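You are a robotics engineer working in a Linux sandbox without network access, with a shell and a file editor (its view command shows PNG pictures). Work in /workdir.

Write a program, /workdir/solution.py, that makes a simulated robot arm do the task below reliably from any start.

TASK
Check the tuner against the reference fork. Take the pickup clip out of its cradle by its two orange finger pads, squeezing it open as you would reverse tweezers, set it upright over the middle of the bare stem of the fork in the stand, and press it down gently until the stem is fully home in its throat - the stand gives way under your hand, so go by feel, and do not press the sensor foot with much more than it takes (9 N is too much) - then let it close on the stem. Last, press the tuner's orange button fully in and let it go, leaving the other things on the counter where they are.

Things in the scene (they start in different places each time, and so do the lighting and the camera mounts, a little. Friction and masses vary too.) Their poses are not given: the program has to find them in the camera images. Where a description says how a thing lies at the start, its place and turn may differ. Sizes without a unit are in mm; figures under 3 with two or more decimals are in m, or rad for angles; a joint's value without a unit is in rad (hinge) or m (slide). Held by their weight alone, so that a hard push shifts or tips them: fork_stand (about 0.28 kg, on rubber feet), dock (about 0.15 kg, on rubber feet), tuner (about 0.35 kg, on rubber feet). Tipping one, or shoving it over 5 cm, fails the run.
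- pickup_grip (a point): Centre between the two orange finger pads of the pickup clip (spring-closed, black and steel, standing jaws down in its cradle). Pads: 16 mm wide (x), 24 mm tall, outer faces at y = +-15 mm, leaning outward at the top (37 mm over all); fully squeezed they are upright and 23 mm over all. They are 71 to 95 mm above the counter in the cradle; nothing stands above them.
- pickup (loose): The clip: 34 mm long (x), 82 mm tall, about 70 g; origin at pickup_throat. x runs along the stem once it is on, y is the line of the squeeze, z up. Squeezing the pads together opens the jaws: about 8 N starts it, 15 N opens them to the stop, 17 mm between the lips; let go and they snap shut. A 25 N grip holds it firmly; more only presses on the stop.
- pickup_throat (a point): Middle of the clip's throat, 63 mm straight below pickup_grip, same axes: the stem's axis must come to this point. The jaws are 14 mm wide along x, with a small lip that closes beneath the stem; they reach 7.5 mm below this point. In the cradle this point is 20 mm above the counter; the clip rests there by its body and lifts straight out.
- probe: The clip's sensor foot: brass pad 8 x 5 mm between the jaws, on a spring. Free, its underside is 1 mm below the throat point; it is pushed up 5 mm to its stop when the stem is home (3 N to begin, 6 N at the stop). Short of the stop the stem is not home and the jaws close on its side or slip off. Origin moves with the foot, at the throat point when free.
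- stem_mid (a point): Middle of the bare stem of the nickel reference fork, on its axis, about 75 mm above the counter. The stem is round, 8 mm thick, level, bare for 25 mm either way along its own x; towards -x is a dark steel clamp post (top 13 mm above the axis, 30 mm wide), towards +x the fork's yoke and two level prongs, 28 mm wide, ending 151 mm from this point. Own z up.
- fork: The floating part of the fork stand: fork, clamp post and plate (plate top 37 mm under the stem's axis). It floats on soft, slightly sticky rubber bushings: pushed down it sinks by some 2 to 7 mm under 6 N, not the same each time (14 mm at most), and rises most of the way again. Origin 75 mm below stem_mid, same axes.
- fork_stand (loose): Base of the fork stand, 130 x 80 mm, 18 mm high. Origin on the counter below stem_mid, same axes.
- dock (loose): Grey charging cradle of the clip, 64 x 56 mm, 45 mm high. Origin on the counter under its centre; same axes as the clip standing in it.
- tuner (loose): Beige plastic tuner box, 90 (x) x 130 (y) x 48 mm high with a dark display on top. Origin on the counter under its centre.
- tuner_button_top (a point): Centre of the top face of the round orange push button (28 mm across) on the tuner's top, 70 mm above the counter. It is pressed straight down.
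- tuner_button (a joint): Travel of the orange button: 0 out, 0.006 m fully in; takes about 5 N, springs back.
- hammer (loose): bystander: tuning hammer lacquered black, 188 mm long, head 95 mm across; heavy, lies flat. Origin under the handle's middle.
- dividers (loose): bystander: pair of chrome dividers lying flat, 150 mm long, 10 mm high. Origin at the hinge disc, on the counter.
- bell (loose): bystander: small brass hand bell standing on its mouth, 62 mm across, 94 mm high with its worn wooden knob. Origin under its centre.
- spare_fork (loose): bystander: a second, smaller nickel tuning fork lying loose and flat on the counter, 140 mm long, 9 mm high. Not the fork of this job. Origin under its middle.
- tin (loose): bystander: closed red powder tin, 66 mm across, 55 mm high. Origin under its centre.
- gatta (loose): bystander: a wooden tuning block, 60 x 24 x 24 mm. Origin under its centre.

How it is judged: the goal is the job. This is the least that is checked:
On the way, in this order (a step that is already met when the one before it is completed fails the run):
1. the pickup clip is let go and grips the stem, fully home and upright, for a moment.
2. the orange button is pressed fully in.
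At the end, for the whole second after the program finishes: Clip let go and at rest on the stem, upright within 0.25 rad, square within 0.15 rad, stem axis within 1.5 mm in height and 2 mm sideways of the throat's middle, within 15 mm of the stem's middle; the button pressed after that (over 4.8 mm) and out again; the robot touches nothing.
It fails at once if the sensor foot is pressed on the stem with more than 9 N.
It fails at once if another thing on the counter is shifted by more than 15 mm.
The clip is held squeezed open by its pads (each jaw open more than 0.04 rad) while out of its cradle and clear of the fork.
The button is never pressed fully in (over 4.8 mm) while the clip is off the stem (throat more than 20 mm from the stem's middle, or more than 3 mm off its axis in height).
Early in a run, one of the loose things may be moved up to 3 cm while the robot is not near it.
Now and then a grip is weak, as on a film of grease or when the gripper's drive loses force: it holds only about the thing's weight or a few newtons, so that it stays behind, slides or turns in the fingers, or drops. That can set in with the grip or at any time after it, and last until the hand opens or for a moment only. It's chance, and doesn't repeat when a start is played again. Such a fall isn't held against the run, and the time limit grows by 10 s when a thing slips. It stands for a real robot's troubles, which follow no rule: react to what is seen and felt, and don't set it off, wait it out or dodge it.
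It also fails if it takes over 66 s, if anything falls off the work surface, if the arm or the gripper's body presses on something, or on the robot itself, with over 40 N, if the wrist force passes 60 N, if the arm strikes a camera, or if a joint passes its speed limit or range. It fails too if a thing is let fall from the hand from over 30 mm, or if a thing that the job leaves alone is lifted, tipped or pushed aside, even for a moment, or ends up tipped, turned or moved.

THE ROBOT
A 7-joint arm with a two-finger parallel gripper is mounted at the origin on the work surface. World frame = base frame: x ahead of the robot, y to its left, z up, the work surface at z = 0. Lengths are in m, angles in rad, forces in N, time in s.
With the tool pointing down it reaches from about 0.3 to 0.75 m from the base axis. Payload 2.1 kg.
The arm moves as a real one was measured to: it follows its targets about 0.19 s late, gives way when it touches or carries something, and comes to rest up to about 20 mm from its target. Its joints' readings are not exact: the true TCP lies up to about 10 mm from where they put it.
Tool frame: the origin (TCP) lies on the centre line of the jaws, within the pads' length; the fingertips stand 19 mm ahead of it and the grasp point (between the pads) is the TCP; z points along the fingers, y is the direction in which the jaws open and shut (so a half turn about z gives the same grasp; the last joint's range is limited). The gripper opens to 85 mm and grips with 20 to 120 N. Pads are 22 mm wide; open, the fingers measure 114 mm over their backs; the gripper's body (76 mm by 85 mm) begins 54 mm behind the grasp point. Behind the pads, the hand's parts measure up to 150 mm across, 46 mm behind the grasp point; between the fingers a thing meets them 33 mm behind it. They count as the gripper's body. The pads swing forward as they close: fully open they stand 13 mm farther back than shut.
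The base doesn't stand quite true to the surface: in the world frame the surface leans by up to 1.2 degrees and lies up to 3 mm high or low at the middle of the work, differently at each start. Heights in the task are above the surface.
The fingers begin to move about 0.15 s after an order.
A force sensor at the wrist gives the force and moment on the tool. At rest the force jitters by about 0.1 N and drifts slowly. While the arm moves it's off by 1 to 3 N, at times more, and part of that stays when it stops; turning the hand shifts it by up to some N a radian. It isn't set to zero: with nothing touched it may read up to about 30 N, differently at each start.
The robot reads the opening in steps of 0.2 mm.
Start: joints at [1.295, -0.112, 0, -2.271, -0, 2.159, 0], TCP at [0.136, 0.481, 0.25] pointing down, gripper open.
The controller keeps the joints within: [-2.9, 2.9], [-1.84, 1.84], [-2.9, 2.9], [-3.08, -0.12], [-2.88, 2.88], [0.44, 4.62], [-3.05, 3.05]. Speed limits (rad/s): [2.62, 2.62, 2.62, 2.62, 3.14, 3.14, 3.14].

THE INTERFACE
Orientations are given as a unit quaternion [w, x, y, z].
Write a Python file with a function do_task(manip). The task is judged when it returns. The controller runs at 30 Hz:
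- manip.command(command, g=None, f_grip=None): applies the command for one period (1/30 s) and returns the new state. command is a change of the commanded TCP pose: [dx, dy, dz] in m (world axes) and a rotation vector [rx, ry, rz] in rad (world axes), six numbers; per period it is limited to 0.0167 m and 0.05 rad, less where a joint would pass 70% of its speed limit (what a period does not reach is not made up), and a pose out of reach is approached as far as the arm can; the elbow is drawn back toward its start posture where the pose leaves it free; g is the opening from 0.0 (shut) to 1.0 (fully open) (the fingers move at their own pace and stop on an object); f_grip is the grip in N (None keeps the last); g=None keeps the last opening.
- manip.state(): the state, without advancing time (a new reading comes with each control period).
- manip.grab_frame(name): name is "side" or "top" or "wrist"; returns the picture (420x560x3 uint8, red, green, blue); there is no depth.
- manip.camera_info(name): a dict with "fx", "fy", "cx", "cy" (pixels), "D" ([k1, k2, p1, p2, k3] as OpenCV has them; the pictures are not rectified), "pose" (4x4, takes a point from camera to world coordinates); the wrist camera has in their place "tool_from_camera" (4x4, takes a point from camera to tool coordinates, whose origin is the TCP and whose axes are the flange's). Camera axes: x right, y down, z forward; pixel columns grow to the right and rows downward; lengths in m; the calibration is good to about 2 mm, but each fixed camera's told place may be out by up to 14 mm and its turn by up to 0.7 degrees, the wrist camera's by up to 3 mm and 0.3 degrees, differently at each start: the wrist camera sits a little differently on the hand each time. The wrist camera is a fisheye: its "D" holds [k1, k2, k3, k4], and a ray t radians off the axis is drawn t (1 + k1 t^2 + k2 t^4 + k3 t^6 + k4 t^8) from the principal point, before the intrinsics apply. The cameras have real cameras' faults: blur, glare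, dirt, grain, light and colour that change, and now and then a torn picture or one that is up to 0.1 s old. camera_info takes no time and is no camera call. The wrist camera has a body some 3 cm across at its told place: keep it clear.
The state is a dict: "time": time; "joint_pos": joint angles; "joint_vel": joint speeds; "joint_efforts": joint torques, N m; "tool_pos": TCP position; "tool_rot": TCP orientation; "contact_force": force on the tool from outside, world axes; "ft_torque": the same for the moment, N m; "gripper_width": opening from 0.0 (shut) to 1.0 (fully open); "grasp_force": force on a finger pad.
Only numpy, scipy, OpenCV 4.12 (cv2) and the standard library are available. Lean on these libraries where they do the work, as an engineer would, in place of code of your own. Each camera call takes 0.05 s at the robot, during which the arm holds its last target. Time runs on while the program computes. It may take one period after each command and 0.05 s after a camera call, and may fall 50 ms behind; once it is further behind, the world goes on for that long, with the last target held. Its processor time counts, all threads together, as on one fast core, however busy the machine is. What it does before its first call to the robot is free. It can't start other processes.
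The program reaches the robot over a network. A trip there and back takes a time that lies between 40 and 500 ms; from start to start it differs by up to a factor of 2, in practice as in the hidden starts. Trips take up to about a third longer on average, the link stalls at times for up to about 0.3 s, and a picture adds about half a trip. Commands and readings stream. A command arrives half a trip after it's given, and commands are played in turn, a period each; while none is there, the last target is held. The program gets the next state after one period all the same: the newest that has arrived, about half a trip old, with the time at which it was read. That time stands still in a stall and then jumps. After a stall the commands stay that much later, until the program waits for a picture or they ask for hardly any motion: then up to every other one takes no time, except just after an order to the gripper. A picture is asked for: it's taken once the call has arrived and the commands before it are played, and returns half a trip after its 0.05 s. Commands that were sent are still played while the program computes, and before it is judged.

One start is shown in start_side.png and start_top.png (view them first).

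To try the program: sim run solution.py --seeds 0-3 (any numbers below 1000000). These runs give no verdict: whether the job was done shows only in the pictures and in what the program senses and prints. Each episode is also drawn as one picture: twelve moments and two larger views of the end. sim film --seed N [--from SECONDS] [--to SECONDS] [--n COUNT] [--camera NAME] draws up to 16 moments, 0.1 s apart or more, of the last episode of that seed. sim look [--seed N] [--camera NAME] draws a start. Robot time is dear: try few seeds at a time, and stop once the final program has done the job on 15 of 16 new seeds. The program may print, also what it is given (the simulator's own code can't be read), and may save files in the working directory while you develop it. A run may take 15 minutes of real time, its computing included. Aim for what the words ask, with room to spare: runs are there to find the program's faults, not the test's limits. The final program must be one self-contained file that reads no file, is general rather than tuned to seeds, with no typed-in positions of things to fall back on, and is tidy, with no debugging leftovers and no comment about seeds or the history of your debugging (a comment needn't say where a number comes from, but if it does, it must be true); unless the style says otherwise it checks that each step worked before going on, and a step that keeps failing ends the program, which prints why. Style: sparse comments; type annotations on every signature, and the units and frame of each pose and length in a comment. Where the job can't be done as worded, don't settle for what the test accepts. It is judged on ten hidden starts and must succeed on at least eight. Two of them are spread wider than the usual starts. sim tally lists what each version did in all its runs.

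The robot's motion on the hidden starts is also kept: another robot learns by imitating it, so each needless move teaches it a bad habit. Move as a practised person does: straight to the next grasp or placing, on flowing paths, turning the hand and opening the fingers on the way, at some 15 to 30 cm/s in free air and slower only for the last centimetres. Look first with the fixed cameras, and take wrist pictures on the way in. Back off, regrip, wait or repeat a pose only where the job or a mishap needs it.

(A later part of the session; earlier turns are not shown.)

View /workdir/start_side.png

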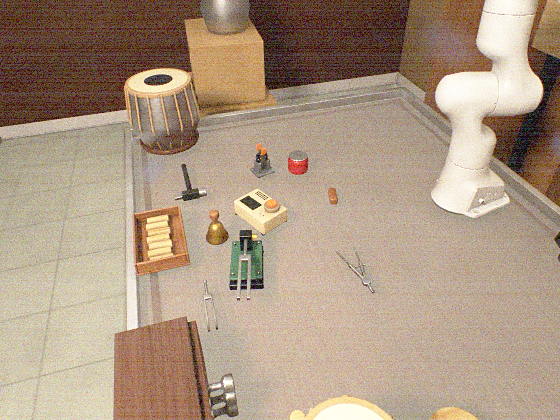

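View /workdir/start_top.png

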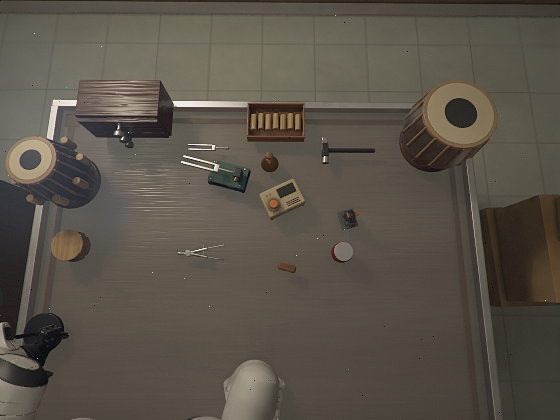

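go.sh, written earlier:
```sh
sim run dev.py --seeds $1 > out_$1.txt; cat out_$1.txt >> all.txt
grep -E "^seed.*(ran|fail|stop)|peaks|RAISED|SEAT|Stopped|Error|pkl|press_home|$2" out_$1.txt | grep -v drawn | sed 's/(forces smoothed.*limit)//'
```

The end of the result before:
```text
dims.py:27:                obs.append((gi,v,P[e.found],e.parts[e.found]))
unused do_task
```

```bash
cd /workdir && bash go.sh 200-203 'press_button' | cut -c1-200
```

```text
seed 200: ran (25.06 s, 0.24 s of it while the program computed)
  peaks : {'wrist_N': 13.05, 'joint_speed': 0.27}
     16.1 press_home done; err [ 0.3 -0.1 16.5] w 21.9
     17.4   SEAT [-2.1 -3.4  0.9] q0.85
     23.2 press_button done; err [  4.9   0.5 -26.2] w 0.0
    /workdir/data/r2203561.pkl
seed 201: ran (26.9 s, 0.22 s of it while the program computed)
  peaks : {'wrist_N': 13.56, 'joint_speed': 0.24}
     17.3 press_home done; err [ 0.7  0.5 16. ] w 21.9
     18.7   SEAT [-4.5 -1.  -0.4] q0.87
     24.9 press_button done; err [  4.4  -0.9 -30.5] w 0.0
    /workdir/data/r2203589.pkl
seed 202: ran (25.96 s, 0.2 s of it while the program computed)
  peaks : {'wrist_N': 10.31, 'joint_speed': 0.32}
     17.6 press_home done; err [ 0.4  0.4 15.7] w 22.0
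     18.9   SEAT [-2.3 -1.8 -1.6] q0.93
     23.9 press_button done; err [  2.6   0.4 -47. ] w 0.0
    /workdir/data/r2203564.pkl
seed 203: ran (26.57 s, 0.46 s of it while the program computed)
  peaks : {'wrist_N': 12.92, 'joint_speed': 0.22}
     16.3 press_home done; err [-0.1 -0.1 15.9] w 22.0
     17.8   SEAT [-2.5 -3.3 -0.2] q0.88
     24.4 press_button done; err [  4.6  -1.3 -38.9] w 0.0
    /workdir/data/r2203609.pkl
```

```bash
cd /workdir && grep drawn out_200-203.txt
```

```text
seed 200 drawn, picture: /workdir/pics/film_97_200.png
seed 201 drawn, picture: /workdir/pics/film_97_201.png
seed 202 drawn, picture: /workdir/pics/film_97_202.png
seed 203 drawn, picture: /workdir/pics/film_97_203.png
```

View /workdir/pics/film_97_200.png

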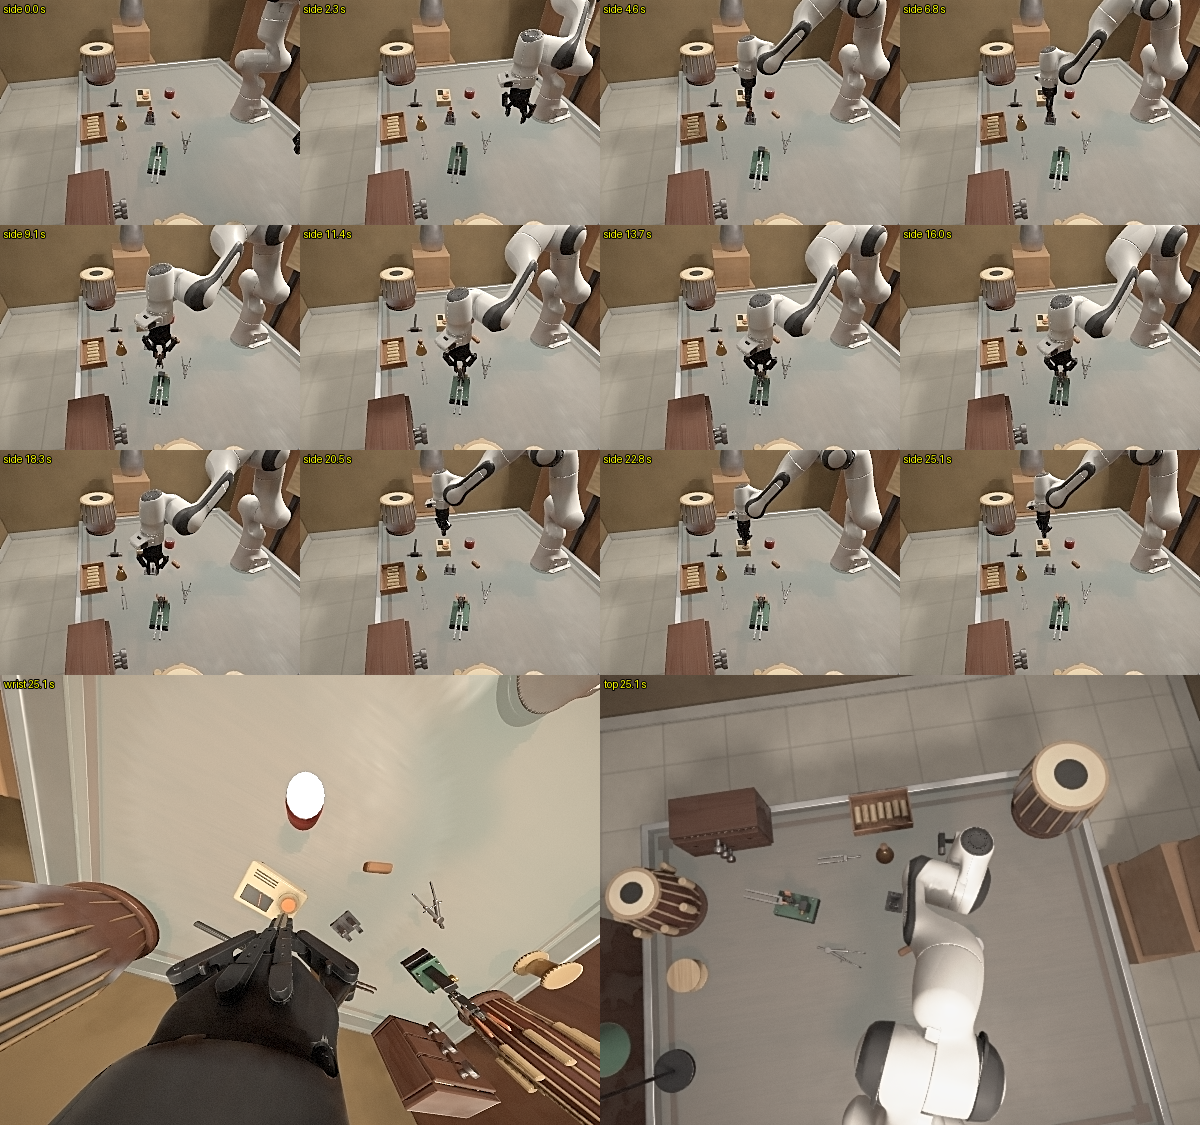

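```bash
cd /workdir && bash go.sh 204-207 'press_button' | cut -c1-200; cat pp.py | head -30
```

```text
seed 204: ran (24.82 s, 0.39 s of it while the program computed)
  peaks : {'wrist_N': 13.4, 'joint_speed': 0.25}
     16.3 press_home done; err [ 0.4  0.2 15.6] w 21.9
     17.6   SEAT [-1.9 -1.1 -0.5] q0.95
     22.9 press_button done; err [  4.6  -0.1 -29. ] w 0.0
    /workdir/data/r2204559.pkl
seed 205: ran (25.72 s, 0.18 s of it while the program computed)
  peaks : {'wrist_N': 13.11, 'joint_speed': 0.27}
     16.3 press_home done; err [ 0.3 -0.2 13.9] w 21.9
     17.6   SEAT [-0.7 -0.9 -1.5] q0.83
     23.6 press_button done; err [  4.1  -0.3 -48.6] w 0.0
    /workdir/data/r2204533.pkl
seed 206: ran (25.46 s, 0.42 s of it while the program computed)
  peaks : {'wrist_N': 13.79, 'joint_speed': 0.36}
     17.1 press_home done; err [-0.3  0.1 11.2] w 22.2
     18.4   SEAT [-3.9 -1.7  0.8] q0.80
     23.6 press_button done; err [  3.6   1.1 -26. ] w 0.0
    /workdir/data/r2204560.pkl
seed 207: ran (26.37 s, 0.44 s of it while the program computed)
  peaks : {'wrist_N': 10.92, 'joint_speed': 0.31}
     17.8 press_home done; err [ 0.4  0.2 15.4] w 21.9
     19.1   SEAT [-2.8 -1.1  0.3] q0.92
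     24.5 press_button done; err [  4.9   1.7 -27. ] w 0.0
    /workdir/data/r2204561.pkl
import pickle,sys,numpy as np,solution as V
sys.modules['S']=V
from plot import plot
from geo import T_of
A=[]
for n in sys.argv[1:]:
    d=pickle.load(open(n,'rb'));L=d['log'];N=d['notes']
    for i,nt in enumerate(N):
        if nt[0]=='phase' and nt[1]=='press_home':
            fk=[a for a in N[:i] if a[0]=='fit' and a[1]=='FORK'][-1][3];e=[a for a in N[i+1:] if a[0]=='phase'];e=e[0][2]+8 if e else len(L)
            l=L[nt[2]:e];P=np.array([(T_of(x[0])@np.r_[l[2][4][1],1])[:3] for x in l]);F=np.array([x[0]['contact_force'] for x in l]);F=(F-F[:10].mean(0))@fk[:3,:3]
            A.append(np.c_[V.apply(np.linalg.inv(fk),P)*1e3,F,[x[0]['grasp_force'] for x in l],[x[0]['gripper_width']*85 for x in l]])
A=np.vstack(A);plot('pics/p.png',np.arange(len(A))/30,[('x,y in fork',np.clip(A[:,:2],-7,7)),('z',A[:,2]),('F',A[:,3:6]),('grasp,w',np.clip(A[:,6:],0,40))],W=1900,H=260)
```

```bash
cd /workdir && cat > pk.py <<'EOF'
import pickle,sys,re,numpy as np,solution as V
sys.modules['S']=V
for f in sys.argv[1:]:
  for n in re.findall(r'/workdir/data/r\d+.pkl',open(f).read()):
    d=pickle.load(open(n,'rb'));L=d['log'];N=[a for a in d['notes'] if a[0]=='phase']
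    for i,a in enumerate(N):
        if a[1]=='press_home':
            F=np.array([x[0]['contact_force'][2] for x in L[a[2]:N[i+1][2]+12]])
            k=np.argmax(F-F[:10].mean()>1.0);z=np.median(F[max(0,k-20):max(1,k-5)])
            print(n[-12:],'peak %.2f'%(F.max()-z),'zero drift %.2f'%(z-F[:5].mean()))
EOF
python3 pk.py out_200-203.txt out_204-207.txt; sim tally | tail -3
```

```bash
cd /workdir && sim run solution.py --seeds 208-215 | tee out_208-215.txt | cut -c1-220
```

```text
r2203561.pkl peak 7.58 zero drift -0.06
r2203589.pkl peak 7.58 zero drift 0.07
r2203564.pkl peak 7.35 zero drift -0.13
r2203609.pkl peak 7.51 zero drift -0.16
r2204559.pkl peak 7.46 zero drift -0.00
r2204533.pkl peak 7.43 zero drift -0.07
r2204560.pkl peak 7.42 zero drift 0.00
r2204561.pkl peak 7.33 zero drift -0.03
version 17, f_left.py: 1 runs, on seeds 17; peak wrist force 11 N, highest fall 0 mm, largest shift of a thing to be left alone 4 mm
version 18, dev.py: 8 runs, on seeds 200-207; peak wrist force 14 N, highest fall 0 mm, largest shift of a thing to be left alone 2 mm
The program as it stands hasn't run.
```

```text
seed 208: ran (25.49 s, 0.33 s of it while the program computed)
  peaks (forces smoothed over 0.04 s; joint_speed as a share of its limit): {'wrist_N': 9.85, 'joint_speed': 0.32}
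seed 209: ran (26.7 s, 0.45 s of it while the program computed)
  peaks (forces smoothed over 0.04 s; joint_speed as a share of its limit): {'wrist_N': 13.8, 'joint_speed': 0.32}
seed 210: ran (40.72 s, 0.52 s of it while the program computed)
  peaks (forces smoothed over 0.04 s; joint_speed as a share of its limit): {'wrist_N': 12.18, 'joint_speed': 0.32}
  printed:
    Trying again: the foot slid off the stem.
    Trying again: the foot slid off the stem.
seed 211: ran (24.64 s, 0.35 s of it while the program computed)
  peaks (forces smoothed over 0.04 s; joint_speed as a share of its limit): {'wrist_N': 13.58, 'joint_speed': 0.29}
seed 212: ran (26.02 s, 0.48 s of it while the program computed)
  peaks (forces smoothed over 0.04 s; joint_speed as a share of its limit): {'wrist_N': 12.87, 'joint_speed': 0.27}
seed 213: ran (24.9 s, 0.23 s of it while the program computed)
  peaks (forces smoothed over 0.04 s; joint_speed as a share of its limit): {'wrist_N': 11.79, 'joint_speed': 0.27}
seed 214: ran (22.94 s, 0.23 s of it while the program computed)
  peaks (forces smoothed over 0.04 s; joint_speed as a share of its limit): {'wrist_N': 8.61, 'joint_speed': 0.32}
  printed:
    Stopped: the wrist camera does not show the tuner where it should be.
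seed 215: ran (24.35 s, 0.22 s of it while the program computed)
  peaks (forces smoothed over 0.04 s; joint_speed as a share of its limit): {'wrist_N': 12.99, 'joint_speed': 0.27}
seed 208 drawn, picture: /workdir/pics/film_109_208.png
seed 209 drawn, picture: /workdir/pics/film_109_209.png
seed 210 drawn, picture: /workdir/pics/film_109_210.png
seed 211 drawn, picture: /workdir/pics/film_109_211.png
seed 212 drawn, picture: /workdir/pics/film_109_212.png
seed 213 drawn, picture: /workdir/pics/film_109_213.png
seed 214 drawn, picture: /workdir/pics/film_109_214.png
seed 215 drawn, picture: /workdir/pics/film_109_215.png
8 run
```

View /workdir/pics/film_109_214.png

View /workdir/pics/film_109_210.png

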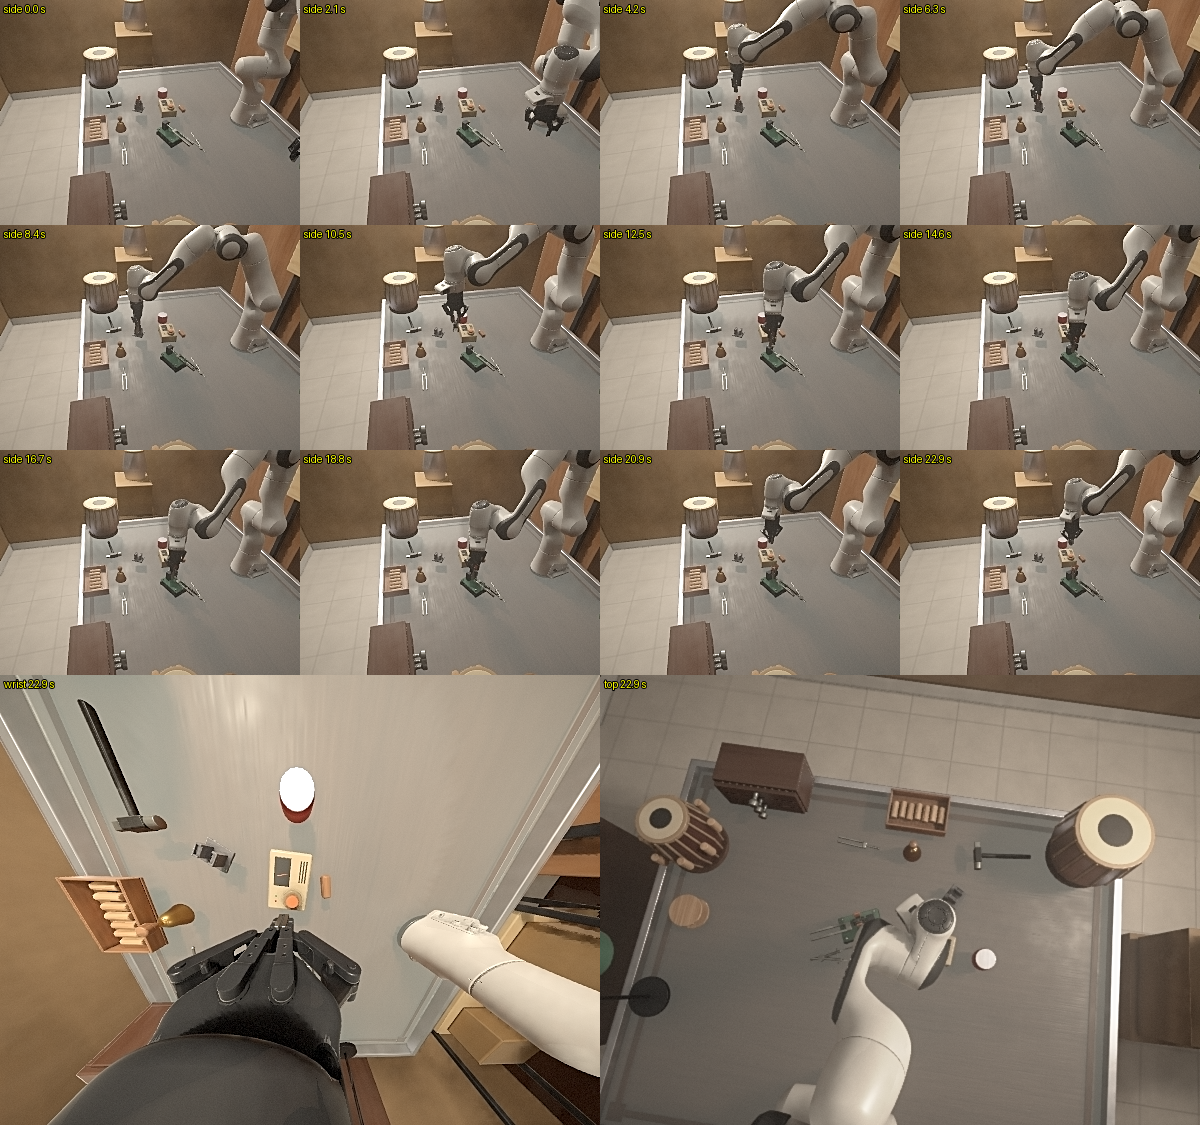

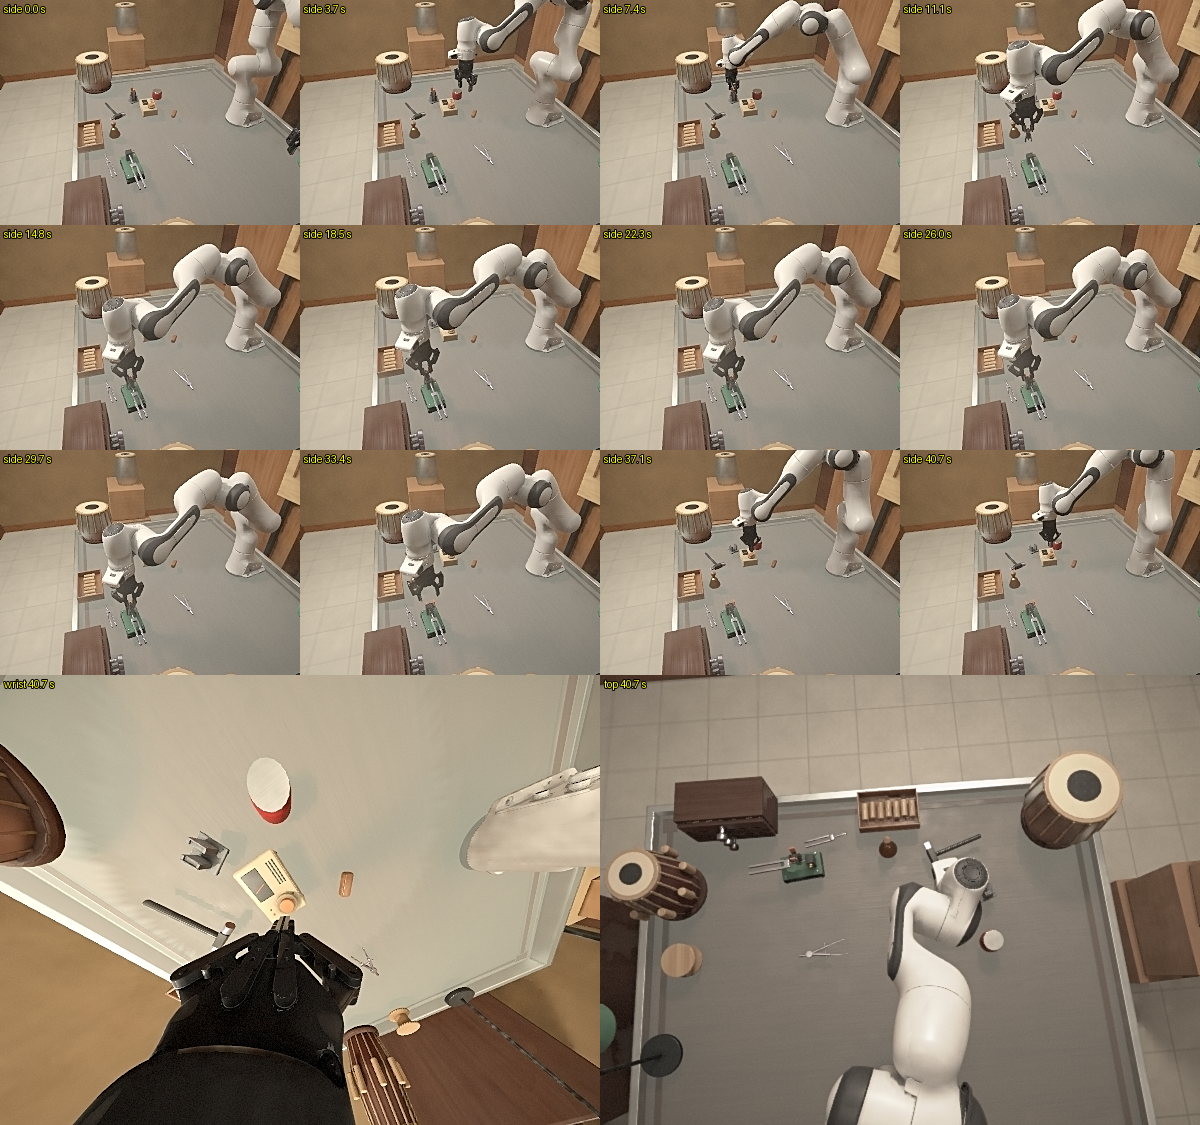

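```bash
cd /workdir && sim run dev.py --seeds 210,214 > out_r.txt 2>&1 || true; cat out_r.txt >> all.txt; cut -c1-190 out_r.txt; cat show.py
```

```text
seed 210: ran (34.07 s, 0.42 s of it while the program computed)
  peaks (forces smoothed over 0.04 s; joint_speed as a share of its limit): {'wrist_N': 12.21, 'joint_speed': 0.32}
  printed:
      0.3 look_around done; err [-0. -0. -0.] w 85.1
      5.2   match DOCKED_CLIP [ 2. 16.  0.] 0.81
      5.2   fit DOCKED_CLIP [ 567.8 -351.5   89.4] 21.6 q0.91 tip in it [  2.1 -27.   71. ]
      6.7   match DOCKED_CLIP [2. 0. 0.] 0.79
      6.7   fit DOCKED_CLIP [ 570.3 -351.4   89.7] 21.4 q0.85 tip in it [ 1.6 -0.3 14.1]
      8.0 squeeze done; err [-0.4  0.3  5.5] w 22.6
      8.0 take_clip done; err [-0.4  0.3  5.5] w 22.6
     11.5   match FORK [ 9. 30.  0.] 0.63
     11.5   fit FORK [694.3 221.9  79.5] 97.6 q0.89 tip in it [-23.5  -5.1  79.9]
     11.5   held [ 0.7 -1.4  3.3] pitch 0.4 throat [ 0.3  2.5 66.2] q0.66
     13.1   match FORK [-2.  2.  0.] 0.54
     13.1   fit FORK [693.2 224.1  77.4] 97.0 q0.89 tip in it [-4.5  1.5 21.1]
     13.1   held [ 0.8 -1.3  3.6] pitch 0.1 throat [ 0.7  3.  66.5] q0.81
     13.1 carry_clip done; err [0. 0. 0.] w 22.6
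     17.0 lift_off RAISED Setback('the foot slid off the stem')
     17.0 press_home RAISED Setback('the foot slid off the stem')
    Trying again: the foot slid off the stem.
     17.8   match FORK [ 3. -3.  0.] 0.73
     17.8   fit FORK [697.2 222.8  82.6] 96.6 q0.91 tip in it [  0.1 -10.2  81.7]
     17.8   held [ 0.7 -1.3  3.1] pitch 0.6 throat [ 0.1  2.5 66. ] q0.67
     19.2   match FORK [-2.  0.  0.] 0.60
     19.2   fit FORK [694.4 223.8  79.1] 96.6 q0.94 tip in it [ -0.5 -10.5  17.7]
     19.2   held [ 0.9 -1.3  3.6] pitch 0.4 throat [ 0.5  3.  66.4] q0.64
     19.2 carry_clip done; err [0. 0. 0.] w 22.6
     24.9 press_home done; err [-1.9 -0.6 21. ] w 22.6
     26.2   fit FORK [694.4 223.6  74.5] 97.0 q0.58 tip in it [ -6.6  -6.3 112.4]
     26.2   match FREE_CLIP [ 3. -3.  0.] 0.83
     26.2   SEAT [-3.2 -2.6 -2. ] q0.97
     26.2 let_go done; err [ 5.   1.4 -5.3] w 59.9
     26.2 put_clip_on_stem done; err [ 5.   1.4 -5.3] w 59.9
     28.8   match TUNER [ 3. 15.  0.] 0.80
     28.8   fit TUNER [ 490.9 -187.7   72.3] -1.4 q0.76 tip in it [ 11.5 -25.9  77. ]
     32.2 press_button done; err [  4.4   1.  -26.6] w 0.0
    /workdir/data/r2210610.pkl
seed 214: ran (23.51 s, 0.17 s of it while the program computed)
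  peaks (forces smoothed over 0.04 s; joint_speed as a share of its limit): {'wrist_N': 8.48, 'joint_speed': 0.32}
  printed:
      0.3 look_around done; err [-0.  0. -0.] w 85.1
      4.4   match DOCKED_CLIP [ -2. -10.   0.] 0.74
      4.4   fit DOCKED_CLIP [ 598.1 -226.3   77.6] -32.1 q0.51 tip in it [ 6.9  9.2 83.9]
      4.6   match DOCKED_CLIP [  0. -12.   0.] 0.74
      4.6   fit DOCKED_CLIP [ 598.4 -226.3   80.9] -30.7 q0.57 tip in it [ 8.2 10.5 77.9]
      6.1   match DOCKED_CLIP [-1.  2.  0.] 0.81
      6.1   fit DOCKED_CLIP [ 597.3 -224.4   83.9] -30.5 q0.82 tip in it [ 4.2  0.6 12.5]
      7.5 squeeze done; err [ 0.9 -0.2  4.7] w 21.9
      7.5 take_clip done; err [ 0.9 -0.2  4.7] w 21.9
     11.7   match FORK [-12.  -6.   0.] 0.75
     11.7   fit FORK [464.9  52.6  80.7] 116.8 q0.82 tip in it [ -7.1 -38.1  78.1]
     11.7   held [-0.1  0.2  2.6] pitch -1.0 throat [ 1.  -0.5 65.6] q0.89
     13.3   match FORK [-2.  4.  0.] 0.55
     13.3   fit FORK [463.3  56.4  79.8] 115.1 q0.86 tip in it [-3.9 -0.4 23.5]
     13.3   held [-0.3  0.2  2.4] pitch -1.1 throat [ 1.  -0.7 65.4] q0.82
     13.3 carry_clip done; err [0. 0. 0.] w 21.9
     18.5 press_home done; err [ 0.5  0.2 14.8] w 21.9
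     19.8   fit FORK [462.8  56.2  77.2] 115.5 q0.54 tip in it [ -4.6  -5.2 107.8]
     19.8   match FREE_CLIP [ 2. -3.  0.] 0.81
     19.8   SEAT [-5.5 -0.5  1.4] q0.95
     19.8 let_go done; err [ 1.4  0.9 -7.6] w 59.9
     19.8 put_clip_on_stem done; err [ 1.4  0.9 -7.6] w 59.9
     21.3   match TUNER [-57. -39.   0.] 0.49
     21.3   fit TUNER [ 351.1 -171.7   64.7] -5.2 q0.12 tip in it [69.1 42.7 86.5]
     21.5   match TUNER [-57. -39.   0.] 0.52
     21.5   fit TUNER [ 345.9 -174.5   50.1] -29.2 q0.09 tip in it [48.5 73.1 99. ]
     21.7   match TUNER [-57. -39.   0.] 0.52
     21.7   fit TUNER [ 348.3 -173.6   57.6] -40.5 q0.08 tip in it [32.2 79.5 91.3]
     21.7 press_button RAISED Mishap('the wrist camera does not show the tuner where it should be')
    Stopped: the wrist camera does not show the tuner where it should be.
    /workdir/data/r2210353.pkl
seed 210 drawn, picture: /workdir/pics/film_111_210.png
seed 214 drawn, picture: /workdir/pics/film_111_214.png
2 run
import sys,pickle,solution as V
from dbg import *
def show(n,which=None):
  d=pickle.load(open(n,'rb'),);ims=[]
  for nt in d['notes']:
    if nt[0]=='fit' and (which is None or nt[1] in which):
        _,M,k,p,q,hand,cam,st=nt;f=d['fr'][k];v=V.View(f[1],d['info'][f[0]],cam,hand)
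        big=M in('FORK','TUNER')
        ims.append(overlay(V,v,getattr(V,M),p,*((62,3) if big else (37,5)),'%s %s %.1f q%.2f'%(n[-8:-4],M,f[3]['time'],q),(0,-10)))
  return ims
sys.modules['S']=V
if __name__=='__main__': grid(sum([show(n) for n in sys.argv[1:]],[]),5)
```

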